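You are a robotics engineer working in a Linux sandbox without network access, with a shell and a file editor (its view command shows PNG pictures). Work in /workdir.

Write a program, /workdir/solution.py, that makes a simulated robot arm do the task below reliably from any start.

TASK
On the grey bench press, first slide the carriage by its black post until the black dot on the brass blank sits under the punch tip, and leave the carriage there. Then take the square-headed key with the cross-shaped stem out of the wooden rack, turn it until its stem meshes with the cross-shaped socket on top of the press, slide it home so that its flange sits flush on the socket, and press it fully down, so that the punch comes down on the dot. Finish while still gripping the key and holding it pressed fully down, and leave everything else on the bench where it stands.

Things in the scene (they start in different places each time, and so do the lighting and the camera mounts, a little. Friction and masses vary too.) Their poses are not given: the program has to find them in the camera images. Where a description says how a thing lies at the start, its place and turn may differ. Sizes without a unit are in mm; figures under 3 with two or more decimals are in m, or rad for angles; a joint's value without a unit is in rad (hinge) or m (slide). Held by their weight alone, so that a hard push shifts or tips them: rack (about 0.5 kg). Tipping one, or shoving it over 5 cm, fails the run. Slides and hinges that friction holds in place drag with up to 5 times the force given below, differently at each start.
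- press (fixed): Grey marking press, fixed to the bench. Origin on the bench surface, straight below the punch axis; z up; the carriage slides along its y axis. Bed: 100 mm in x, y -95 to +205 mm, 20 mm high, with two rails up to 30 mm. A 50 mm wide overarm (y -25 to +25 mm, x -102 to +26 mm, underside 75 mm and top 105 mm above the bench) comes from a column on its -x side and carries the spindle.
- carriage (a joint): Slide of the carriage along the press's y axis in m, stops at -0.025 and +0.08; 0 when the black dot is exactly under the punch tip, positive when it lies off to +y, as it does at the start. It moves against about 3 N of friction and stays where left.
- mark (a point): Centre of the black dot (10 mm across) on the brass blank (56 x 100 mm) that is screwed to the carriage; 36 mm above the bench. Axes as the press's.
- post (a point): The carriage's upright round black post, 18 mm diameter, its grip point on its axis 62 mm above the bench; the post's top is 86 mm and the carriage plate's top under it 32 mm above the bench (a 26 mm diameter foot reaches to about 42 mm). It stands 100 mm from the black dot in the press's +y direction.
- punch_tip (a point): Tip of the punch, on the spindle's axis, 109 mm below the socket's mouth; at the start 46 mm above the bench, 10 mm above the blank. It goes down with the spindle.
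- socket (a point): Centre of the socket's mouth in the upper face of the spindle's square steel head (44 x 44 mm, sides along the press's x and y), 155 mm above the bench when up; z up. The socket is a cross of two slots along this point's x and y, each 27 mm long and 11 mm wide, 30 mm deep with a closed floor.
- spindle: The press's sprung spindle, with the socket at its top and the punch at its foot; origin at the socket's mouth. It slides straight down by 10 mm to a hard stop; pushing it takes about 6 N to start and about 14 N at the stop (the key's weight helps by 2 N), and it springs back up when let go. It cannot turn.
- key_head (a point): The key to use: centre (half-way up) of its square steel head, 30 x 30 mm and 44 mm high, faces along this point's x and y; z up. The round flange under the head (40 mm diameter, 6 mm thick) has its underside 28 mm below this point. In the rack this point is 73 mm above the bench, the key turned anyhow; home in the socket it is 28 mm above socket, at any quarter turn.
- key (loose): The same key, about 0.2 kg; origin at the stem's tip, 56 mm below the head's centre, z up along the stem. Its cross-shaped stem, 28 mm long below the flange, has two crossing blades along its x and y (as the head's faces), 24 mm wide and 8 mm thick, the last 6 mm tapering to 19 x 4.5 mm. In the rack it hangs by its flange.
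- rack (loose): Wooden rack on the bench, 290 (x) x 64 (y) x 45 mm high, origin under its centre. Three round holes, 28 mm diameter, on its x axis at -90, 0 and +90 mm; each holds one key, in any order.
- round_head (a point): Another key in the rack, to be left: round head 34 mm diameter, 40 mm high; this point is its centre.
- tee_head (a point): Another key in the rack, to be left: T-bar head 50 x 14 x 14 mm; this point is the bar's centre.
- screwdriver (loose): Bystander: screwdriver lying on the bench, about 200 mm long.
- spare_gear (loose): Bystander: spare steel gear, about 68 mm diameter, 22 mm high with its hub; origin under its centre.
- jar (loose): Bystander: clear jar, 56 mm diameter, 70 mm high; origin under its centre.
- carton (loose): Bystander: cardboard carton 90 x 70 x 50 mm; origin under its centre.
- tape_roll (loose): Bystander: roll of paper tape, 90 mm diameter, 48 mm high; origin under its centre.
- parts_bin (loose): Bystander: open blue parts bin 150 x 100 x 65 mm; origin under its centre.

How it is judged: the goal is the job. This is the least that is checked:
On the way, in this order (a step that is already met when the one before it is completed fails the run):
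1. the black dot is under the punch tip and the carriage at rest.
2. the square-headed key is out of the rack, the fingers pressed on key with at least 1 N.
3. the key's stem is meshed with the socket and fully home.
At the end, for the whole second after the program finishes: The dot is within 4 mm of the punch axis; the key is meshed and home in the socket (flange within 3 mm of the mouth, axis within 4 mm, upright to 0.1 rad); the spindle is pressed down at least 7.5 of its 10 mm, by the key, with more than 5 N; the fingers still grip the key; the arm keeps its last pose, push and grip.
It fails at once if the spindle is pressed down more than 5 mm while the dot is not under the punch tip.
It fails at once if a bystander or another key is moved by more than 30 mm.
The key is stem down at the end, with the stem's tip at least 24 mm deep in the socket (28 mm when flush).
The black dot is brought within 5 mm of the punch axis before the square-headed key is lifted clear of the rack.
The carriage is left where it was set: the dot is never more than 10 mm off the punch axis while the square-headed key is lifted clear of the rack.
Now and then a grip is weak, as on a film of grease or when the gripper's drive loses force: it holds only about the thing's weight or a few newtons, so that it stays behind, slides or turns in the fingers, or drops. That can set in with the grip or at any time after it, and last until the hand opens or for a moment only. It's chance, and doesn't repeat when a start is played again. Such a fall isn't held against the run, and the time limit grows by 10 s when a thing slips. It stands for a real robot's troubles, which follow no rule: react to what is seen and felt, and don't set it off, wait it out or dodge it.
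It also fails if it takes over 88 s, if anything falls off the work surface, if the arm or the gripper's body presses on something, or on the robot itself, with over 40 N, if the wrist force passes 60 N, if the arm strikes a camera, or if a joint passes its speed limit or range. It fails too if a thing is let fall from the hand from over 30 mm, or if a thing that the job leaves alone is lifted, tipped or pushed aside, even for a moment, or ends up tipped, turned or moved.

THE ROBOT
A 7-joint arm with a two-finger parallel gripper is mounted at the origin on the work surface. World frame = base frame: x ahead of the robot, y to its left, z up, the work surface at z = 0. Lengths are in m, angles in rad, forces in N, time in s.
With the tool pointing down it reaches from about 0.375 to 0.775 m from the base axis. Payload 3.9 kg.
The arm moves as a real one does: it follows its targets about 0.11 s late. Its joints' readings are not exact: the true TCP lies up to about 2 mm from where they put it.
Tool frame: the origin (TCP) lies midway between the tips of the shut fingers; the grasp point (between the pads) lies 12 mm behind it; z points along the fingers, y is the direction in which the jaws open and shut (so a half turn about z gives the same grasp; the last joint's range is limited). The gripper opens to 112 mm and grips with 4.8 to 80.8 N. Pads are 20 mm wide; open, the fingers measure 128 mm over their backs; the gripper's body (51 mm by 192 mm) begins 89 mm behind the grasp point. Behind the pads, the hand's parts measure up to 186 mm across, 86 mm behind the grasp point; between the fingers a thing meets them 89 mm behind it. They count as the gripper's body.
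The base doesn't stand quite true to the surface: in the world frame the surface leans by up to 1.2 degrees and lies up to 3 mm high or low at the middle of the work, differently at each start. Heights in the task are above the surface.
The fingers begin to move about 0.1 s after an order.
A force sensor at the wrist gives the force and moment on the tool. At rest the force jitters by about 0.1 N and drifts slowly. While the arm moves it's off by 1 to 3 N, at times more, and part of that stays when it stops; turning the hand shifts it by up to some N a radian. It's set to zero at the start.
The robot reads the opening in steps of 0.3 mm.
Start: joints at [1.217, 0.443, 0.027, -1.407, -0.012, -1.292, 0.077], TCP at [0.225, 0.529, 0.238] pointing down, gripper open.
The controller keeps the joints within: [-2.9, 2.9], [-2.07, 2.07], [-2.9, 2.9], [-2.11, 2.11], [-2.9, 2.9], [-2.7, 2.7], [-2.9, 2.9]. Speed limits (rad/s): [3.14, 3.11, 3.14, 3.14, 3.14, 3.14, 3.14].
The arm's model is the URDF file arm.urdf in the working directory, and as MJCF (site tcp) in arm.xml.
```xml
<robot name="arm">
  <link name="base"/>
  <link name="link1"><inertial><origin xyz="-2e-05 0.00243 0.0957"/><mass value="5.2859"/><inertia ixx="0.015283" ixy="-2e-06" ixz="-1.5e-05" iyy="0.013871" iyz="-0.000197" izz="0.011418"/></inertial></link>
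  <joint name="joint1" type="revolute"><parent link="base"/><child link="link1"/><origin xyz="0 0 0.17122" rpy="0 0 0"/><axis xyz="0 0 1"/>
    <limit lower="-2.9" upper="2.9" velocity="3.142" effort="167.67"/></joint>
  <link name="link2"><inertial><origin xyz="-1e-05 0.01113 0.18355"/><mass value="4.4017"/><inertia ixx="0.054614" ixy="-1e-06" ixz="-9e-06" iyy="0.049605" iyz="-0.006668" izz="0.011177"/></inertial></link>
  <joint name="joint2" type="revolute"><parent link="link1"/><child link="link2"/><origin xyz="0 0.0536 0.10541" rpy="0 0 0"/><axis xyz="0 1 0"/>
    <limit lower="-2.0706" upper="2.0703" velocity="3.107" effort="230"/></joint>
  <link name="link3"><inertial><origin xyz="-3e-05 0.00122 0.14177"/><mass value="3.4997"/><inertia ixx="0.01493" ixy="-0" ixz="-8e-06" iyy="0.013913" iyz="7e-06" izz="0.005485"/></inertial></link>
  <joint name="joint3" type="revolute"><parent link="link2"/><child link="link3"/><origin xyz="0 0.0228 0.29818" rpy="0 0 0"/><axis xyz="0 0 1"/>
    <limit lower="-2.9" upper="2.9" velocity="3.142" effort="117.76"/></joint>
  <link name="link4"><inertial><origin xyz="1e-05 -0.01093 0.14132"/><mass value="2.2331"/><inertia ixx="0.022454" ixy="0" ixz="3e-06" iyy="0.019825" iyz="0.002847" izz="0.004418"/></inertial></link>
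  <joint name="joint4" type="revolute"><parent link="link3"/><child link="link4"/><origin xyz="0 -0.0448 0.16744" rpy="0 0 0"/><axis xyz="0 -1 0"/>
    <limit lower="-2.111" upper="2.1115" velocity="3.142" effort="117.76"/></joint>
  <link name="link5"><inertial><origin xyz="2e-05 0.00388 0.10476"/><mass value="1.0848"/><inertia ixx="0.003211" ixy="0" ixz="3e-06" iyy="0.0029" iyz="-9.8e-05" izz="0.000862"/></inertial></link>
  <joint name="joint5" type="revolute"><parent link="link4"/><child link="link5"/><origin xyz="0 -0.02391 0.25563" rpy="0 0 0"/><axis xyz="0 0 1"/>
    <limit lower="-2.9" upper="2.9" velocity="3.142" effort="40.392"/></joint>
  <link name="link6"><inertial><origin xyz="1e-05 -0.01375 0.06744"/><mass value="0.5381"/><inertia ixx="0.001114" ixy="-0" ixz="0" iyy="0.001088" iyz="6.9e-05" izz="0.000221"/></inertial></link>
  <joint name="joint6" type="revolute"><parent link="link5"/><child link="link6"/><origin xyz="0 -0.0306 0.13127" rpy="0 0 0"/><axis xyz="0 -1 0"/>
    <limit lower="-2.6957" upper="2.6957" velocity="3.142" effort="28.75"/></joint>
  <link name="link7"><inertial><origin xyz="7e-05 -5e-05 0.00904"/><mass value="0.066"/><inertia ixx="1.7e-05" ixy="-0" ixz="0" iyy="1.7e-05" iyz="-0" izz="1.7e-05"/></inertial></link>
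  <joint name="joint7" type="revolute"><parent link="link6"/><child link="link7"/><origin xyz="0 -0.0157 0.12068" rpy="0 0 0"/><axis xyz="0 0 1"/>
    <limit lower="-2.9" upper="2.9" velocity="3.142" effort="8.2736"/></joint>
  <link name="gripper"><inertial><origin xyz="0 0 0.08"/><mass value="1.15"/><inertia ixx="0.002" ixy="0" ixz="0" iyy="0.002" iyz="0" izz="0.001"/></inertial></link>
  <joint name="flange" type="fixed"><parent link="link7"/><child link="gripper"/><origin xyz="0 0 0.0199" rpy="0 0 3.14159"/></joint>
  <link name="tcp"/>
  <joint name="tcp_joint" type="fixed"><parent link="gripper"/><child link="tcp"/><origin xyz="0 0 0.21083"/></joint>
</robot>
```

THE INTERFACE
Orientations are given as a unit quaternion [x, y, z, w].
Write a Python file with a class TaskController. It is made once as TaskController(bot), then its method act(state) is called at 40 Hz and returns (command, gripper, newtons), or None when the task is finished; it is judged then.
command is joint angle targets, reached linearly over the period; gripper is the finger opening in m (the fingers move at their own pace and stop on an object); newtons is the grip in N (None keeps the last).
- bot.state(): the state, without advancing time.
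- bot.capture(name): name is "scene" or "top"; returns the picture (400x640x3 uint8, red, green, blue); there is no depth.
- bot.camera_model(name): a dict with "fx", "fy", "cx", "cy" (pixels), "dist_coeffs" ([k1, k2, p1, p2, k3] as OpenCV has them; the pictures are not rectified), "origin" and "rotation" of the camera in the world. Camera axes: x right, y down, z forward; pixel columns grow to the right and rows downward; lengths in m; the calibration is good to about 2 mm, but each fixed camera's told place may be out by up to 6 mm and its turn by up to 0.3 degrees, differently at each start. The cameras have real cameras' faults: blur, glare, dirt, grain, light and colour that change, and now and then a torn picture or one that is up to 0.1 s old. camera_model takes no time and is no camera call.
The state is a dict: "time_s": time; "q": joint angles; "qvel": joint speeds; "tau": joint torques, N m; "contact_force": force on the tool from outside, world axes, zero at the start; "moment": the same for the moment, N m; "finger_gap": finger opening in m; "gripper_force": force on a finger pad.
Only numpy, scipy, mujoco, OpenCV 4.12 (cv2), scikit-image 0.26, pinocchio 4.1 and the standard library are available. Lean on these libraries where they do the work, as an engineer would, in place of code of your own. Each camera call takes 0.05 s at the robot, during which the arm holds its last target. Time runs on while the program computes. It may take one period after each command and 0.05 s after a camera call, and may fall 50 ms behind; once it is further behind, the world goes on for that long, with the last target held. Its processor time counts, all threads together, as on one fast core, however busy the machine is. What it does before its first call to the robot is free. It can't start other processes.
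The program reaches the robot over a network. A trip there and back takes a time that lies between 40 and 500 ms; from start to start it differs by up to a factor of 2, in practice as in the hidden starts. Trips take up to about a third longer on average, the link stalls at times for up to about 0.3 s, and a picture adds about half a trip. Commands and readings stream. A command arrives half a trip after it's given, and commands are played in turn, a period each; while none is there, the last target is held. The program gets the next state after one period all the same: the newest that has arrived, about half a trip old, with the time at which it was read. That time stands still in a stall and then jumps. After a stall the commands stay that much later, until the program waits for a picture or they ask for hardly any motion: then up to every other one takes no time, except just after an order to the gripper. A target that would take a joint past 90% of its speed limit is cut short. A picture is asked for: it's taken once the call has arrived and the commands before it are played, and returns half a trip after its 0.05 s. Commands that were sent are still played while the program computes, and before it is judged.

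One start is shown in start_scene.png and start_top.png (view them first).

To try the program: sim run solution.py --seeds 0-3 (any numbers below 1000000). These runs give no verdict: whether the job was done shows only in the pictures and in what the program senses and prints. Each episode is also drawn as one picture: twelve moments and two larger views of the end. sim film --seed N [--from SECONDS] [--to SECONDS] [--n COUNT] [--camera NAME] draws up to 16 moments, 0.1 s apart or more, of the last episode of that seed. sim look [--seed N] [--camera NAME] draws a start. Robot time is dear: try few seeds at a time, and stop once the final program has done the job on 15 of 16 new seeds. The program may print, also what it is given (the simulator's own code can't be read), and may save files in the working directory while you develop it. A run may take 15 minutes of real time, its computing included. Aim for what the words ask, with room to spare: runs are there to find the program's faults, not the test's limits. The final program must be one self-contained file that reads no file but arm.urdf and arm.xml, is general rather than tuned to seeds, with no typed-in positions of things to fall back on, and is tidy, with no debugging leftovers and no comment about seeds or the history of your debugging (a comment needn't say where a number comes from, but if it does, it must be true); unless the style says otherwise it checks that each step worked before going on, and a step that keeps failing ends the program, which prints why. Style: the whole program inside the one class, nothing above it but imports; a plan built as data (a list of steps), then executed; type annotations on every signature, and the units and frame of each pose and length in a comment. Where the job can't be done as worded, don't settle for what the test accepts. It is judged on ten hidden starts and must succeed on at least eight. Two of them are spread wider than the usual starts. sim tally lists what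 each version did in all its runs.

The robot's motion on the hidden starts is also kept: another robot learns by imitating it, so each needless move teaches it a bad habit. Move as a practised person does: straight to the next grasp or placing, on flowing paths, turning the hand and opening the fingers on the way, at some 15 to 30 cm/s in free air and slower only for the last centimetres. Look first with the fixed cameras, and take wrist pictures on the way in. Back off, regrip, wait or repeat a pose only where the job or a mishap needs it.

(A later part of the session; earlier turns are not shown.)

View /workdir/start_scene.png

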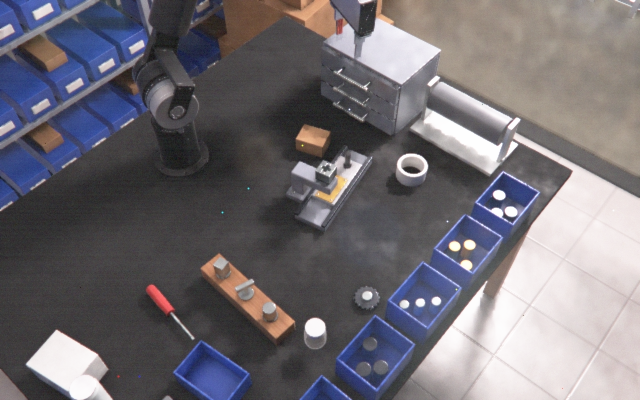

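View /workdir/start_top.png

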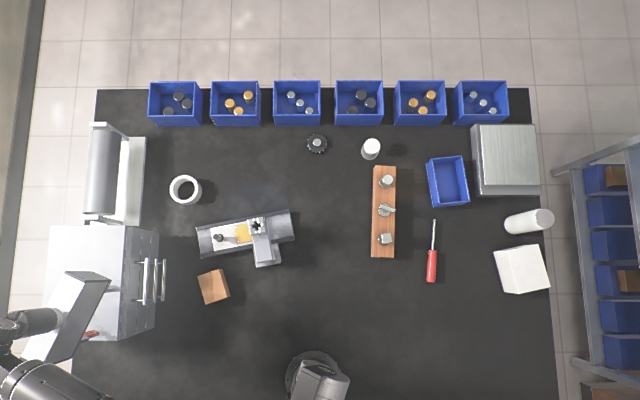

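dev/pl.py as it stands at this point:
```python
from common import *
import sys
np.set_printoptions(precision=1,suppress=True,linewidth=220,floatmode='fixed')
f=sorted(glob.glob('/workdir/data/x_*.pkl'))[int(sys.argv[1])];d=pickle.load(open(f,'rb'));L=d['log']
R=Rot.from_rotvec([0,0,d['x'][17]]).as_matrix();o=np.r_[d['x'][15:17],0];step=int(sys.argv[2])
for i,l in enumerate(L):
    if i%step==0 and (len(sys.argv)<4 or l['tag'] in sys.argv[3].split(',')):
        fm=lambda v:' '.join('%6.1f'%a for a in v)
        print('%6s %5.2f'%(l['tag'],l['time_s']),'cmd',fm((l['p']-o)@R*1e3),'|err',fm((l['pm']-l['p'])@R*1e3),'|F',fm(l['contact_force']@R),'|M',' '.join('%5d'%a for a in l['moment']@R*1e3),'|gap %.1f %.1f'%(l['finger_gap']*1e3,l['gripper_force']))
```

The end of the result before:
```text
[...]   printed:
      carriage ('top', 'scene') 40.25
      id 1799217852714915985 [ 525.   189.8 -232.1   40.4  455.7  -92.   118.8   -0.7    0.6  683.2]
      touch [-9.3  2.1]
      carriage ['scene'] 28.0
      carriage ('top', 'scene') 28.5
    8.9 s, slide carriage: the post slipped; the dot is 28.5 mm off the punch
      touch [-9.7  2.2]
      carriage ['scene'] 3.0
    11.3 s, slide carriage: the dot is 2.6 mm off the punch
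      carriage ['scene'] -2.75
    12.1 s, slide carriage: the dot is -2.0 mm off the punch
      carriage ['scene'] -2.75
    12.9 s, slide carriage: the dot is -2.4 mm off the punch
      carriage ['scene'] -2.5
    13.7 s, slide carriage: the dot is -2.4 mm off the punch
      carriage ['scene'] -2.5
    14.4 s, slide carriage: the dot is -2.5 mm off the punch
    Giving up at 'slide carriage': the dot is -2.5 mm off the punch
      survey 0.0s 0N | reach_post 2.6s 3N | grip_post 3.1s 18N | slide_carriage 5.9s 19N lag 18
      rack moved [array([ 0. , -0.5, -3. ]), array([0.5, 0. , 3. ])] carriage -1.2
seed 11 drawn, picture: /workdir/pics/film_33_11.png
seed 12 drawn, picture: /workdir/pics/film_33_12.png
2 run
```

```bash
cd /workdir/dev; python pl.py -2 4 grip_post,slide_carriage | cut -c1-140 ; echo;  python pl.py -1 8 insert_key,press_key | cut -c1-140
```

```text
grip_post  3.50 cmd    9.6  141.0   52.7 |err    1.1    1.5   24.2 |F   -1.0   -0.5   -0.1 |M    17    11     8 |gap 46.1 0.0
grip_post  3.61 cmd    9.6  141.0   52.7 |err    0.7    1.1   15.2 |F   -0.2   -0.1   -0.1 |M     9    16     0 |gap 46.1 0.0
grip_post  3.72 cmd    9.6  141.0   52.7 |err    0.6    0.8    7.8 |F   -0.2   -0.1   -0.1 |M     9    10    -3 |gap 46.1 0.0
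grip_post  3.81 cmd    9.6  141.0   52.7 |err    0.2    0.4    2.7 |F   -0.5   -0.5   -0.6 |M    25     0    16 |gap 46.1 0.0
grip_post  3.92 cmd    9.6  141.0   52.7 |err    0.0    0.2    0.2 |F   -0.2    0.1   -0.3 |M     2    11     1 |gap 46.1 0.0
grip_post  3.98 cmd    9.6  141.0   52.7 |err    0.1    0.2    0.1 |F   -0.3    0.2    0.2 |M    25    17     0 |gap 42.5 0.0
grip_post  4.11 cmd    9.6  141.0   52.7 |err   -0.5   -0.0   -0.1 |F  -13.4    3.9   11.3 |M   670  2958  -111 |gap 36.8 6.1
grip_post  4.19 cmd    9.6  141.0   52.7 |err   -0.4   -0.0   -0.0 |F  -11.7    4.7   10.3 |M  1011  2722  -154 |gap 37.1 5.9
grip_post  4.31 cmd    8.8  141.0   52.7 |err    0.4   -0.0   -0.0 |F  -12.1    4.7   10.4 |M   958  2771  -139 |gap 37.1 5.9
grip_post  4.42 cmd    7.2  141.0   52.7 |err    2.0   -0.0   -0.0 |F  -12.2    4.5   10.4 |M   932  2802  -140 |gap 37.1 6.0
grip_post  4.52 cmd    5.6  141.0   52.6 |err    3.6   -0.0   -0.0 |F  -12.1    4.4   10.5 |M   920  2794  -147 |gap 37.1 6.0
grip_post  4.61 cmd    4.0  141.0   52.6 |err    5.2   -0.0    0.0 |F  -12.1    4.5   10.5 |M   914  2786  -128 |gap 37.1 5.9
grip_post  4.71 cmd    3.6  141.0   52.6 |err    4.7   -0.8   -0.7 |F  -12.0    7.2    9.3 |M  1515  2750  -176 |gap 35.4 6.0
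grip_post  4.82 cmd    3.6  141.0   52.6 |err    3.0   -2.2   -2.1 |F  -11.9    5.3   10.3 |M  1181  2736  -126 |gap 31.7 5.9
grip_post  4.92 cmd    3.6  141.0   52.6 |err    1.0   -3.1   -3.5 |F  -11.8    4.2   11.1 |M   889  2694  -103 |gap 27.7 5.9
grip_post  5.01 cmd    3.6  141.0   52.6 |err   -0.5   -3.6   -4.4 |F  -12.2    4.1   11.2 |M   801  2698   -98 |gap 24.9 5.9
grip_post  5.11 cmd    3.6  141.0   52.6 |err   -0.8   -3.6   -4.6 |F  -12.1    3.5   11.9 |M   761  2681   -97 |gap 24.3 5.9
grip_post  5.21 cmd    3.2  141.0   52.6 |err   -0.4   -3.6   -4.6 |F  -11.9    3.4   11.9 |M   739  2668   -90 |gap 24.3 5.9
grip_post  5.30 cmd    1.6  141.0   52.6 |err    1.2   -3.6   -4.6 |F  -12.0    3.4   11.9 |M   745  2666   -90 |gap 24.3 5.9
grip_post  5.42 cmd   -0.0  141.0   52.6 |err    2.8   -3.6   -4.6 |F  -12.1    3.7   12.2 |M   733  2673   -88 |gap 24.3 5.9
grip_post  5.52 cmd   -0.4  141.0   52.6 |err    2.6   -3.6   -4.6 |F  -11.8    3.9   11.6 |M   843  2650   -80 |gap 22.9 5.9
grip_post  5.62 cmd   -0.4  141.0   52.6 |err    1.0   -3.6   -4.6 |F  -12.1    3.4   10.8 |M   777  2647   -68 |gap 19.8 5.9
grip_post  5.68 cmd   -0.4  141.0   52.6 |err   -0.1   -3.6   -4.6 |F  -12.1    3.4   10.3 |M   768  2641   -81 |gap 17.8 5.9
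grip_post  5.82 cmd   -0.8  141.0   52.6 |err    0.0   -3.6   -4.6 |F   -9.3    2.1   10.0 |M   453  2017   -49 |gap 17.3 5.9
slide_carriage  5.92 cmd   -0.8  140.5   52.6 |err    0.0   -3.1   -4.6 |F   -9.0    1.9   10.4 |M   429  1997   -54 |gap 17.3 5.9
slide_carriage  6.01 cmd   -0.8  137.7   52.6 |err    0.0   -0.3   -4.6 |F  -11.2    1.4   12.5 |M   297  1976   -97 |gap 16.4 69.8
slide_carriage  6.12 cmd   -0.8  132.4   52.7 |err    0.0    5.0   -4.6 |F   -9.9    2.5   10.3 |M   514  1730   -80 |gap 16.4 69.8
slide_carriage  6.22 cmd   -0.8  124.6   52.7 |err    0.0   12.8   -4.7 |F  -11.4    8.3    9.3 |M  1606  2094  -149 |gap 16.4 69.8
slide_carriage  6.32 cmd   -0.8  116.2   52.8 |err    0.1   19.8   -4.7 |F  -11.5   12.6    6.5 |M  2380  2139  -228 |gap 16.4 69.8
slide_carriage  6.39 cmd   -0.9  110.5   52.9 |err    0.2   21.7   -4.8 |F  -10.1   12.6    6.3 |M  2350  1901  -256 |gap 16.4 69.8
slide_carriage  6.51 cmd   -0.9  107.5   52.9 |err    0.4   15.1   -4.9 |F   -0.6   -1.1   -0.3 |M     9    37     8 |gap 18.4 0.0
slide_carriage  6.60 cmd   -0.9  107.2   52.9 |err    1.7    3.9   -5.2 |F   -0.3   -0.4   -0.7 |M   -44    20    11 |gap 20.7 0.0
slide_carriage  6.71 cmd   -0.9  107.2   52.9 |err    3.3   -2.7   -3.4 |F   -0.1   -0.8    0.7 |M     0    -1    -1 |gap 20.9 0.0
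slide_carriage  6.79 cmd   -0.9  107.2   52.9 |err    3.9   -4.9   -1.8 |F   -0.1    0.0    0.3 |M   -33    -3    11 |gap 20.9 0.0
slide_carriage  6.92 cmd   -0.9  106.1   52.9 |err    4.3   -4.4   -0.5 |F   -0.1    0.5    0.3 |M    10     9     0 |gap 20.9 0.0
slide_carriage  7.02 cmd   -0.9  104.7   52.9 |err    4.4   -2.9   -0.2 |F   -0.0    0.2    0.3 |M     8    15     1 |gap 20.9 0.0
slide_carriage  7.12 cmd   -0.9  104.2   52.9 |err    4.2   -2.5   -0.1 |F    0.2    0.0    0.1 |M    17    16     5 |gap 20.9 0.0
slide_carriage  7.21 cmd   -0.9  103.4   52.9 |err    4.0   -2.4    0.0 |F   -0.4   -0.1    0.3 |M     3    27     2 |gap 20.9 0.0
slide_carriage  7.30 cmd   -0.9  103.4   52.9 |err    4.2   -3.0    0.2 |F   -0.1   -0.2    0.1 |M    21     9     7 |gap 20.9 0.0
slide_carriage  7.41 cmd   -0.9  103.4   52.9 |err    4.2   -4.1    0.3 |F    0.2   -0.2    0.5 |M     5    17     9 |gap 20.9 0.0
slide_carriage  8.03 cmd   -0.9  103.4   52.9 |err    4.3   -5.1    0.4 |F    0.1   -0.2    0.3 |M    16    19     8 |gap 0.6 0.0
slide_carriage  8.14 cmd    1.6  100.3   53.1 |err    1.7   -2.1    0.1 |F    0.1   -0.5    0.2 |M    18     1    10 |gap 0.6 0.0
slide_carriage  8.25 cmd    3.3   98.4   53.3 |err    0.0   -0.2    0.0 |F    0.0   -0.1    0.2 |M     3    12     6 |gap 2.0 0.0
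slide_carriage  8.34 cmd    3.0  101.5   53.2 |err    0.4   -3.3    0.0 |F   -0.1   -0.1    0.1 |M    12     0    -3 |gap 11.0 0.0
slide_carriage  8.44 cmd    2.3  108.1   53.2 |err    1.3  -10.1    0.1 |F   -0.1   -0.2    0.1 |M     3     3     8 |gap 23.2 0.0
slide_carriage  8.55 cmd    1.5  115.1   53.1 |err    1.8  -16.7    0.1 |F   -0.4    0.1    0.1 |M    20    19    11 |gap 36.8 0.0
slide_carriage  8.63 cmd    0.7  122.0   53.0 |err    2.6  -22.8    0.4 |F   -0.5   -0.9   -0.7 |M   -71    51    -1 |gap 44.1 0.0
slide_carriage  8.75 cmd    0.1  127.6   53.0 |err    4.9  -21.3    3.6 |F    0.6    0.7    0.2 |M    -7    -9     4 |gap 45.8 0.0
slide_carriage  8.84 cmd   -0.0  129.0   53.0 |err    3.8  -15.1    3.3 |F   -0.1    0.2    0.0 |M    15    10    10 |gap 45.8 0.0
grip_post  8.95 cmd   -0.0  129.0   53.0 |err    1.6   -6.7    1.6 |F   -0.0   -1.1   -0.1 |M    33    25    -1 |gap 46.1 0.0
grip_post  9.04 cmd   -0.0  129.0   53.0 |err    0.3   -1.6    0.5 |F    0.3    0.5    0.6 |M    66    12    11 |gap 46.1 0.0
grip_post  9.15 cmd   -0.0  129.0   53.0 |err   -0.4    0.3   -0.2 |F    0.1   -0.1   -0.0 |M    35    29     0 |gap 46.1 0.0
grip_post  9.25 cmd   -0.0  129.0   53.0 |err   -0.3    0.2   -0.1 |F   -0.1   -0.3    0.3 |M    32    12     8 |gap 40.2 0.0
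grip_post  9.35 cmd   -0.0  129.0   53.0 |err   -0.3    0.2   -0.1 |F    0.0   -0.1    0.2 |M    24    16     8 |gap 28.3 0.0
grip_post  9.45 cmd   -0.0  129.0   53.0 |err   -0.7    0.2   -0.1 |F   -3.2    1.7    1.0 |M   405   588    -3 |gap 17.3 5.5
grip_post  9.55 cmd   -0.8  129.0   53.0 |err    0.0    0.2   -0.0 |F   -1.6    1.2    0.0 |M   383   364   -20 |gap 17.3 6.0
slide_carriage  9.65 cmd   -0.8  128.1   53.0 |err    0.0    1.1   -0.1 |F   -1.7    1.4   -0.0 |M   335   325   -19 |gap 17.3 6.0
slide_carriage  9.74 cmd   -0.8  124.6   53.0 |err    0.0    4.6   -0.1 |F   -1.4    1.2   -0.4 |M   342    56   -30 |gap 16.4 70.0
slide_carriage  9.84 cmd   -0.8  118.7   53.1 |err    0.0   10.5   -0.1 |F   -1.4    1.0   -0.5 |M   360    56   -19 |gap 16.4 70.0
slide_carriage  9.94 cmd   -0.8  112.3   53.1 |err    0.1   16.9   -0.2 |F   -5.6    8.2    5.9 |M  1751  1056  -109 |gap 16.4 70.0
slide_carriage 10.04 cmd   -0.8  108.6   53.2 |err    0.1   18.0   -0.2 |F   -4.7   11.8   -2.9 |M  2596  1035  -164 |gap 16.4 70.0
slide_carriage 10.15 cmd   -0.8  107.2   53.2 |err    0.2   13.3   -0.1 |F   -4.6   12.6   -3.4 |M  2581   846  -176 |gap 16.4 70.0
slide_carriage 10.24 cmd   -0.8  107.1   53.2 |err    0.2    7.9   -0.1 |F   -2.8   11.7   -5.3 |M  2523   697  -166 |gap 16.4 70.0
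slide_carriage 10.35 cmd   -0.8  106.1   53.2 |err    0.2    4.8   -0.1 |F   -3.2   11.8   -5.5 |M  2478   672  -148 |gap 16.4 70.0
slide_carriage 10.43 cmd   -0.8  104.7   53.2 |err    0.2    4.9   -0.1 |F   -3.3   11.6   -5.0 |M  2469   681  -144 |gap 16.4 70.0
slide_carriage 10.54 cmd   -0.8  103.3   53.2 |err    0.2    5.9   -0.1 |F   -3.5   12.0   -3.9 |M  2504   712  -157 |gap 16.4 70.0
slide_carriage 10.65 cmd   -0.8  101.9   53.2 |err    0.2    6.5   -0.1 |F   -3.4   12.1   -3.9 |M  2503   692  -166 |gap 16.4 70.0
slide_carriage 10.75 cmd   -0.8  100.7   53.2 |err    0.2    6.3   -0.1 |F   -2.9   11.6   -4.1 |M  2503   652  -158 |gap 16.4 70.0
slide_carriage 10.84 cmd   -0.8  100.5   53.2 |err    0.3    5.2   -0.1 |F   -2.7   11.7   -4.2 |M  2497   644  -164 |gap 16.4 70.0
slide_carriage 10.93 cmd   -0.8  100.5   53.2 |err    0.3    4.0   -0.1 |F   -3.1   12.0   -4.4 |M  2510   623  -159 |gap 16.4 70.0
slide_carriage 11.04 cmd   -0.8  100.5   53.2 |err    0.3    2.7   -0.1 |F   -2.8   11.8   -4.6 |M  2477   573  -160 |gap 16.4 70.0
slide_carriage 11.42 cmd   -0.8   99.4   53.2 |err    0.3    3.5   -0.1 |F   -3.0   11.8   -4.4 |M  2462   617  -170 |gap 16.4 70.0
slide_carriage 11.53 cmd   -0.8   98.2   53.2 |err    0.3    4.7   -0.1 |F   -3.1   11.9   -4.5 |M  2467   609  -166 |gap 16.4 70.0
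slide_carriage 11.62 cmd   -0.8   98.0   53.2 |err    0.3    4.4   -0.1 |F   -3.5   12.1   -3.5 |M  2528   726  -167 |gap 16.4 70.0
slide_carriage 11.71 cmd   -0.8   98.0   53.2 |err    0.3    3.1   -0.1 |F   -4.8   12.4   -3.5 |M  2530   965  -157 |gap 16.4 70.0
slide_carriage 12.07 cmd   -0.8   98.2   53.2 |err    0.3    1.0   -0.1 |F   -5.2   11.9   -3.5 |M  2497  1037  -141 |gap 16.4 70.0
slide_carriage 12.19 cmd   -0.8   99.5   53.2 |err    0.3   -0.4   -0.1 |F   -5.2   11.8   -3.7 |M  2496  1023  -129 |gap 16.4 70.0
slide_carriage 12.29 cmd   -0.8   99.9   53.2 |err    0.3   -0.8   -0.1 |F   -5.1   11.8   -3.7 |M  2501  1028  -129 |gap 16.4 70.0
slide_carriage 12.38 cmd   -0.8  100.0   53.2 |err    0.3   -0.8   -0.1 |F   -5.3   11.8   -3.8 |M  2500  1030  -137 |gap 16.4 70.0
slide_carriage 12.50 cmd   -0.8  100.0   53.2 |err    0.3   -0.8   -0.0 |F   -6.6   10.2   -6.3 |M  2155  1317  -119 |gap 16.4 70.0
slide_carriage 12.88 cmd   -0.8  100.1   53.2 |err    0.3   -1.0   -0.0 |F   -6.9    9.9   -7.0 |M  2058  1383   -90 |gap 16.4 70.0
slide_carriage 13.00 cmd   -0.8  100.6   53.2 |err    0.3   -1.4   -0.0 |F   -6.9    9.7   -7.0 |M  2044  1377  -111 |gap 16.4 70.0
slide_carriage 13.11 cmd   -0.8  101.9   53.2 |err    0.3   -2.8   -0.0 |F   -6.6    9.7   -7.2 |M  2058  1379   -99 |gap 16.4 70.0
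slide_carriage 13.21 cmd   -0.8  102.2   53.2 |err    0.3   -3.0   -0.0 |F   -7.1    9.1   -8.8 |M  1962  1433   -83 |gap 16.4 70.0
slide_carriage 13.30 cmd   -0.8  102.2   53.2 |err    0.4   -3.0    0.0 |F   -6.9    9.1  -13.6 |M  1934  1346   -44 |gap 16.4 70.0
slide_carriage 13.68 cmd   -0.8  102.3   53.2 |err    0.3   -3.2   -0.0 |F   -5.6    4.8  -12.6 |M  1130   945     7 |gap 16.4 70.0
slide_carriage 13.78 cmd   -0.8  103.7   53.2 |err    0.3   -4.6    0.0 |F   -5.7    4.8  -12.4 |M  1126   956    13 |gap 16.4 70.0
slide_carriage 13.88 cmd   -0.8  104.5   53.2 |err    0.3   -5.4    0.0 |F   -5.4    5.0  -12.3 |M  1124   943    13 |gap 16.4 70.0
slide_carriage 13.97 cmd   -0.8  104.5   53.2 |err    0.3   -5.4    0.0 |F   -2.5    0.2  -12.4 |M   137   286    41 |gap 16.4 70.0
slide_carriage 14.06 cmd   -0.8  104.5   53.2 |err    0.3   -5.4   -0.0 |F   -1.1   -5.4  -13.1 |M  -950  -101    99 |gap 16.4 70.0

insert_key 20.79 cmd   -0.5    5.9  205.3 |err    1.1  -14.5   20.7 |F   -0.5    0.3   -1.6 |M    47    17     1 |gap 29.7 70.0
insert_key 20.99 cmd   -0.4    5.8  200.6 |err    2.5   -0.0   16.3 |F    0.4    0.7   -0.7 |M   102   -73     0 |gap 29.7 70.0
insert_key 21.20 cmd   -0.4    5.8  198.7 |err    0.7   -0.3    7.7 |F    0.5    0.2   -1.6 |M     5    10   -16 |gap 29.7 70.0
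insert_key 21.38 cmd   -0.4    5.8  198.0 |err    0.7   -0.1    5.4 |F   -0.7   -0.8    6.1 |M   -87   269     1 |gap 29.7 70.0
insert_key 21.59 cmd   -0.4    5.8  197.8 |err    0.7   -0.0    2.4 |F   -1.1   -0.7    8.0 |M  -121   270    -5 |gap 29.7 70.0
insert_key 21.79 cmd   -0.5    5.8  197.8 |err    0.9   -0.0    1.6 |F   -1.3   -0.5    8.7 |M  -147   321     2 |gap 29.7 70.0
insert_key 21.99 cmd   -0.6    5.8  197.8 |err    0.9   -0.0    1.4 |F   -1.3   -0.4    8.8 |M  -146   325     2 |gap 29.7 70.0
insert_key 22.20 cmd   -0.6    5.8  197.8 |err    0.9   -0.1    1.3 |F   -1.1   -0.4    9.2 |M  -139   291    -4 |gap 29.7 70.0
insert_key 22.38 cmd   -0.6    5.8  197.8 |err    0.9   -0.0    1.3 |F   -1.3   -0.5    8.8 |M  -142   285     0 |gap 29.7 70.0
insert_key 22.59 cmd   -0.7    5.8  197.8 |err    1.0   -0.1    1.3 |F   -1.0   -0.4    8.9 |M  -120   274     7 |gap 29.7 70.0
insert_key 22.77 cmd   -0.7    5.8  197.8 |err    1.0   -0.1    1.3 |F   -0.9   -0.5    8.8 |M  -128   248     4 |gap 29.7 70.0
insert_key 23.00 cmd   -0.7    5.8  198.3 |err    1.0   -0.1    0.7 |F   -1.1   -0.5    8.8 |M  -125   252    -1 |gap 29.7 70.0
insert_key 23.14 cmd   -0.7    5.9  207.1 |err    1.0   -0.1   -8.0 |F   -1.0   -0.5    9.0 |M  -128   242   -12 |gap 29.7 70.0
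insert_key 23.39 cmd   -0.6    7.0  207.8 |err    0.9   -1.2   -8.7 |F   -1.0   -0.4    9.0 |M  -127   254     1 |gap 29.7 70.0
insert_key 23.60 cmd   -0.5   10.4  207.6 |err    0.3   -4.9   -5.9 |F    0.8    0.7    7.0 |M   165  -278    -4 |gap 29.7 70.0
insert_key 23.80 cmd   -0.5   10.3  202.9 |err   -0.3   -4.0   -0.0 |F   -0.7   -0.5    5.7 |M  -160    27   -11 |gap 29.7 70.0
insert_key 24.00 cmd   -0.4   10.3  201.0 |err   -0.4   -1.4    2.8 |F    0.2   -0.8    5.1 |M  -260  -132     0 |gap 29.7 70.0
insert_key 24.19 cmd   -0.4   10.3  200.8 |err    0.7   -0.7    2.9 |F   -0.6   -0.0    5.6 |M  -113   170    -3 |gap 29.7 70.0
insert_key 24.40 cmd   -0.4   10.3  200.7 |err    0.9   -0.6    1.8 |F   -1.1   -0.4    6.3 |M  -178   223     4 |gap 29.7 70.0
insert_key 24.58 cmd   -0.4   10.3  200.7 |err    1.0   -0.6    1.7 |F   -1.1   -0.6    6.2 |M  -178   244    -1 |gap 29.7 70.0
insert_key 24.79 cmd   -0.4   10.3  200.7 |err    1.0   -0.6    1.6 |F   -1.0   -0.6    6.4 |M  -173   247   -12 |gap 29.7 70.0
insert_key 25.00 cmd   -0.4   10.3  200.7 |err    1.0   -0.6    1.6 |F   -1.2   -0.6    6.4 |M  -179   245    -6 |gap 29.7 70.0
insert_key 25.20 cmd   -0.4   10.3  200.7 |err    1.0   -0.6    1.6 |F   -1.0   -0.6    6.3 |M  -175   238    -3 |gap 29.7 70.0
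insert_key 25.39 cmd   -0.4   10.3  200.7 |err    1.0   -0.6    1.6 |F   -1.1   -0.7    6.3 |M  -179   243     3 |gap 29.7 70.0
insert_key 25.58 cmd   -0.4   10.3  200.7 |err    1.0   -0.6    1.6 |F   -1.3   -0.7    6.5 |M  -180   247    -8 |gap 29.7 70.0
insert_key 25.78 cmd   -0.4   10.3  200.7 |err    1.0   -0.6    1.6 |F   -1.2   -0.7    6.4 |M  -182   239    -6 |gap 29.7 70.0
insert_key 25.98 cmd   -0.4   10.3  200.7 |err    1.0   -0.6    1.6 |F   -1.2   -0.8    6.3 |M  -181   250     4 |gap 29.7 70.0
insert_key 26.20 cmd   -0.4   10.3  200.7 |err    1.0   -0.6    1.6 |F   -1.0   -0.8    6.5 |M  -167   237    -3 |gap 29.7 70.0
insert_key 26.39 cmd   -0.4   10.3  200.7 |err    1.0   -0.6    1.6 |F   -1.2   -0.9    6.3 |M  -185   252    -8 |gap 29.7 70.0
insert_key 26.60 cmd   -0.4   10.3  200.7 |err    1.0   -0.6    1.6 |F   -1.2   -0.7    6.3 |M  -182   240   -16 |gap 29.7 70.0
insert_key 26.79 cmd   -0.4   10.3  200.7 |err    1.0   -0.6    1.6 |F   -0.9   -0.8    6.6 |M  -179   232     2 |gap 29.7 70.0
insert_key 26.98 cmd   -0.4   10.3  200.7 |err    1.0   -0.6    1.6 |F   -1.1   -0.6    6.4 |M  -182   243     8 |gap 29.7 70.0
insert_key 27.20 cmd   -0.4   10.3  200.7 |err    1.0   -0.6    1.6 |F   -1.0   -0.8    6.4 |M  -188   238    -5 |gap 29.7 70.0
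insert_key 27.37 cmd   -0.4   10.3  200.7 |err    1.0   -0.6    1.6 |F   -0.9   -0.8    6.4 |M  -186   249     7 |gap 29.7 70.0
insert_key 27.60 cmd   -0.4   10.3  200.7 |err    1.0   -0.6    1.6 |F   -0.9   -0.8    6.3 |M  -180   241    -4 |gap 29.7 70.0
insert_key 27.79 cmd   -0.4   10.3  200.7 |err    1.0   -0.6    1.6 |F   -1.1   -0.6    6.3 |M  -179   236     0 |gap 29.7 70.0
insert_key 27.99 cmd   -0.4   10.3  200.7 |err    1.0   -0.6    1.6 |F   -0.9   -0.8    6.4 |M  -186   248    -5 |gap 29.7 70.0
insert_key 28.19 cmd   -0.4   10.3  200.7 |err    1.0   -0.6    1.6 |F   -1.0   -0.6    6.4 |M  -168   236     1 |gap 29.7 70.0
insert_key 28.40 cmd   -0.4   10.3  200.7 |err    1.0   -0.6    1.6 |F   -1.1   -0.7    6.4 |M  -180   240    -6 |gap 29.7 70.0
insert_key 28.56 cmd   -0.4   10.3  200.7 |err    1.0   -0.6    1.6 |F   -1.1   -0.7    6.3 |M  -173   243     6 |gap 29.7 70.0
insert_key 28.77 cmd   -0.4   10.3  200.7 |err    1.0   -0.6    1.6 |F   -1.2   -0.6    6.6 |M  -183   247   -12 |gap 29.7 70.0
insert_key 28.98 cmd   -0.4   10.3  200.7 |err    1.0   -0.6    1.6 |F   -0.9   -0.7    6.3 |M  -182   236    -2 |gap 29.7 70.0
insert_key 29.18 cmd   -0.4   10.3  200.7 |err    1.0   -0.6    1.6 |F   -0.9   -0.8    6.3 |M  -182   241    10 |gap 29.7 70.0
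insert_key 29.38 cmd   -0.4   10.3  200.7 |err    1.0   -0.6    1.6 |F   -0.9   -0.9    6.4 |M  -170   234     4 |gap 29.7 70.0
insert_key 29.60 cmd   -0.4   10.3  200.7 |err    1.0   -0.6    1.6 |F   -1.2   -0.9    6.5 |M  -180   243    -9 |gap 29.7 70.0
insert_key 29.79 cmd   -0.4   10.3  200.7 |err    1.0   -0.6    1.6 |F   -1.0   -0.8    6.3 |M  -178   247   -10 |gap 29.7 70.0
insert_key 29.99 cmd   -0.4   10.3  200.7 |err    1.0   -0.6    1.6 |F   -1.1   -0.7    6.4 |M  -174   231     1 |gap 29.7 70.0
insert_key 30.18 cmd   -0.4   10.3  200.7 |err    1.0   -0.6    1.6 |F   -1.2   -0.7    6.4 |M  -178   230     0 |gap 29.7 70.0
insert_key 30.39 cmd   -0.4   10.3  200.7 |err    1.0   -0.6    1.6 |F   -1.1   -0.7    6.5 |M  -177   240    -7 |gap 29.7 70.0
insert_key 30.57 cmd   -0.4   10.3  200.7 |err    1.0   -0.6    1.6 |F   -1.0   -0.8    6.4 |M  -179   243    -1 |gap 29.7 70.0
insert_key 30.79 cmd   -0.4   10.3  200.7 |err    1.0   -0.6    1.6 |F   -1.1   -0.8    6.5 |M  -175   240    -8 |gap 29.7 70.0
insert_key 30.98 cmd   -0.4   10.3  200.7 |err    1.0   -0.6    1.6 |F   -1.0   -0.9    6.1 |M  -168   242    -7 |gap 29.7 70.0
insert_key 31.19 cmd   -0.4   10.3  200.7 |err    1.0   -0.6    1.6 |F   -1.0   -0.8    6.5 |M  -171   245    -7 |gap 29.7 70.0
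insert_key 31.36 cmd   -0.4   10.3  200.7 |err    1.0   -0.6    1.6 |F   -1.0   -0.8    6.3 |M  -181   249     0 |gap 29.7 70.0
insert_key 31.55 cmd   -0.4   10.3  200.7 |err    1.0   -0.6    1.6 |F   -1.3   -0.5    6.3 |M  -189   244   -10 |gap 29.7 70.0
insert_key 31.77 cmd   -0.4   10.3  200.7 |err    1.0   -0.6    1.6 |F   -1.0   -0.8    6.3 |M  -179   246     1 |gap 29.7 70.0
insert_key 32.00 cmd   -0.4   10.3  200.7 |err    1.0   -0.6    1.6 |F   -1.0   -0.9    6.5 |M  -172   250    -3 |gap 29.7 70.0
insert_key 32.19 cmd   -0.4   10.3  200.7 |err    1.0   -0.6    1.6 |F   -1.2   -0.7    6.4 |M  -188   249    -5 |gap 29.7 70.0
insert_key 32.39 cmd   -0.4   10.3  200.7 |err    1.0   -0.6    1.6 |F   -1.0   -0.9    6.6 |M  -176   231     3 |gap 29.7 70.0
insert_key 32.60 cmd   -0.4   10.3  200.7 |err    1.0   -0.6    1.6 |F   -1.1   -0.8    6.3 |M  -182   242    -4 |gap 29.7 70.0
insert_key 32.80 cmd   -0.4   10.3  200.7 |err    1.0   -0.6    1.6 |F   -1.0   -0.7    6.6 |M  -181   240    -2 |gap 29.7 70.0
insert_key 32.99 cmd   -0.4   10.3  200.7 |err    1.0   -0.6    1.6 |F   -1.0   -0.8    6.4 |M  -187   245    -5 |gap 29.7 70.0
insert_key 33.18 cmd   -0.4   10.3  200.7 |err    1.0   -0.6    1.6 |F   -1.1   -0.7    6.2 |M  -172   236     1 |gap 29.7 70.0
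insert_key 33.40 cmd   -0.4   10.3  200.7 |err    1.0   -0.6    1.6 |F   -1.1   -0.7    6.3 |M  -181   238   -14 |gap 29.7 70.0
insert_key 33.59 cmd   -0.4   10.3  200.7 |err    1.0   -0.6    1.6 |F   -1.1   -0.8    6.6 |M  -176   254    -5 |gap 29.7 70.0
insert_key 33.78 cmd   -0.4   10.3  200.7 |err    1.0   -0.6    1.6 |F   -1.1   -0.9    6.4 |M  -185   239     2 |gap 29.7 70.0
insert_key 33.94 cmd   -0.4   10.3  200.7 |err    1.0   -0.6    1.6 |F   -1.1   -0.8    6.2 |M  -174   240     0 |gap 29.7 70.0
insert_key 34.19 cmd   -0.4   10.3  200.7 |err    1.0   -0.6    1.6 |F   -1.0   -0.8    6.4 |M  -174   243    -3 |gap 29.7 70.0
insert_key 34.36 cmd   -0.4   10.3  200.7 |err    1.0   -0.6    1.6 |F   -0.9   -0.8    6.4 |M  -186   231     4 |gap 29.7 70.0
insert_key 34.56 cmd   -0.4   10.3  200.7 |err    1.0   -0.6    1.6 |F   -0.9   -0.8    6.3 |M  -192   235    -3 |gap 29.7 70.0
insert_key 34.80 cmd   -0.4   10.3  200.7 |err    1.0   -0.6    1.6 |F   -0.9   -0.8    6.5 |M  -178   248    -7 |gap 29.7 70.0
insert_key 34.94 cmd   -0.4   10.3  200.7 |err    1.0   -0.6    1.6 |F   -1.1   -0.9    6.3 |M  -175   239    -6 |gap 29.7 70.0
insert_key 35.19 cmd   -0.4   10.3  200.7 |err    1.0   -0.6    1.6 |F   -1.1   -0.9    6.3 |M  -182   244    -6 |gap 29.7 70.0
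insert_key 35.39 cmd   -0.4   10.3  200.7 |err    1.0   -0.6    1.6 |F   -1.1   -0.8    6.3 |M  -183   244    -5 |gap 29.7 70.0
insert_key 35.59 cmd   -0.4   10.3  200.8 |err    1.0   -0.6    1.6 |F   -1.3   -0.9    6.3 |M  -179   236    -8 |gap 29.7 70.0
insert_key 35.77 cmd   -0.5   10.4  208.2 |err    1.0   -0.7   -5.9 |F   -1.0   -0.7    6.4 |M  -181   243    -5 |gap 29.7 70.0
insert_key 35.99 cmd   -0.5   10.2  210.7 |err    1.0   -0.5   -8.4 |F   -0.8   -0.8    6.5 |M  -183   244     4 |gap 29.7 70.0
insert_key 36.20 cmd   -0.5    2.4  210.8 |err    0.3    6.9   -6.6 |F    0.4    0.5    4.8 |M   121  -201    -1 |gap 29.7 70.0
insert_key 36.40 cmd   -0.5    1.4  209.6 |err   -1.1    7.6   -3.2 |F    0.3    0.1   -2.0 |M    32   -21     1 |gap 29.7 70.0
insert_key 36.60 cmd   -0.5    1.4  204.0 |err    0.8    4.7    7.0 |F   -0.2   -0.4   -1.4 |M    -1     0     3 |gap 29.7 70.0
insert_key 36.78 cmd   -0.5    1.3  202.7 |err    0.1    1.0    8.0 |F    0.5   -0.2   -1.5 |M     9   -29     0 |gap 29.7 70.0
insert_key 36.99 cmd   -0.5    1.3  201.2 |err   -0.2    0.3    5.8 |F   -0.2   -0.5   -2.0 |M     3     3     3 |gap 29.7 70.0
insert_key 37.19 cmd   -0.4    1.3  198.6 |err   -0.0    0.4    6.0 |F    0.0   -0.3   -1.4 |M     1     2    -1 |gap 29.7 70.0
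insert_key 37.39 cmd   -0.4    1.3  196.0 |err   -0.0    0.4    5.9 |F    0.0   -0.2   -1.4 |M    12     0    -2 |gap 29.7 70.0
insert_key 37.59 cmd   -0.4    1.2  190.5 |err   -0.1    0.4    8.3 |F    0.0   -0.2   -1.5 |M    12     0     1 |gap 29.7 70.0
insert_key 37.77 cmd   -0.4    1.2  184.9 |err   -0.1    0.5   11.5 |F   -0.1   -0.4   -1.3 |M     0    -1     2 |gap 29.7 70.0
insert_key 38.00 cmd   -0.4    1.2  179.9 |err   -0.2    0.6   10.7 |F   -0.2    0.0   -1.3 |M    15     6    -2 |gap 29.7 70.0
insert_key 38.17 cmd   -0.4    1.1  175.1 |err   -0.2    0.5   10.7 |F    0.1   -0.1   -2.0 |M     8     3    -6 |gap 29.7 70.0
insert_key 38.40 cmd   -0.4    1.1  169.3 |err   -0.2    0.7   10.7 |F    0.3   -0.1   -1.6 |M     3    -6    12 |gap 29.7 70.0
insert_key 38.59 cmd   -0.4    1.0  164.7 |err    0.2    0.4   11.1 |F   -0.8    0.3    6.0 |M     8   176    -7 |gap 29.7 70.0
press_key 38.78 cmd   -0.4    1.0  163.9 |err    0.4    0.4    7.1 |F   -1.6    0.2    9.6 |M   -91   278    -7 |gap 29.7 70.0
press_key 38.97 cmd   -0.4    1.0  163.9 |err    0.4    0.4    2.9 |F   -2.0   -0.8   12.4 |M  -255   301   -20 |gap 29.7 70.0
press_key 39.19 cmd   -0.4    1.0  163.9 |err    1.1    0.7    2.7 |F   -4.2   -1.6   27.1 |M  -538   645   -28 |gap 29.7 70.0
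```

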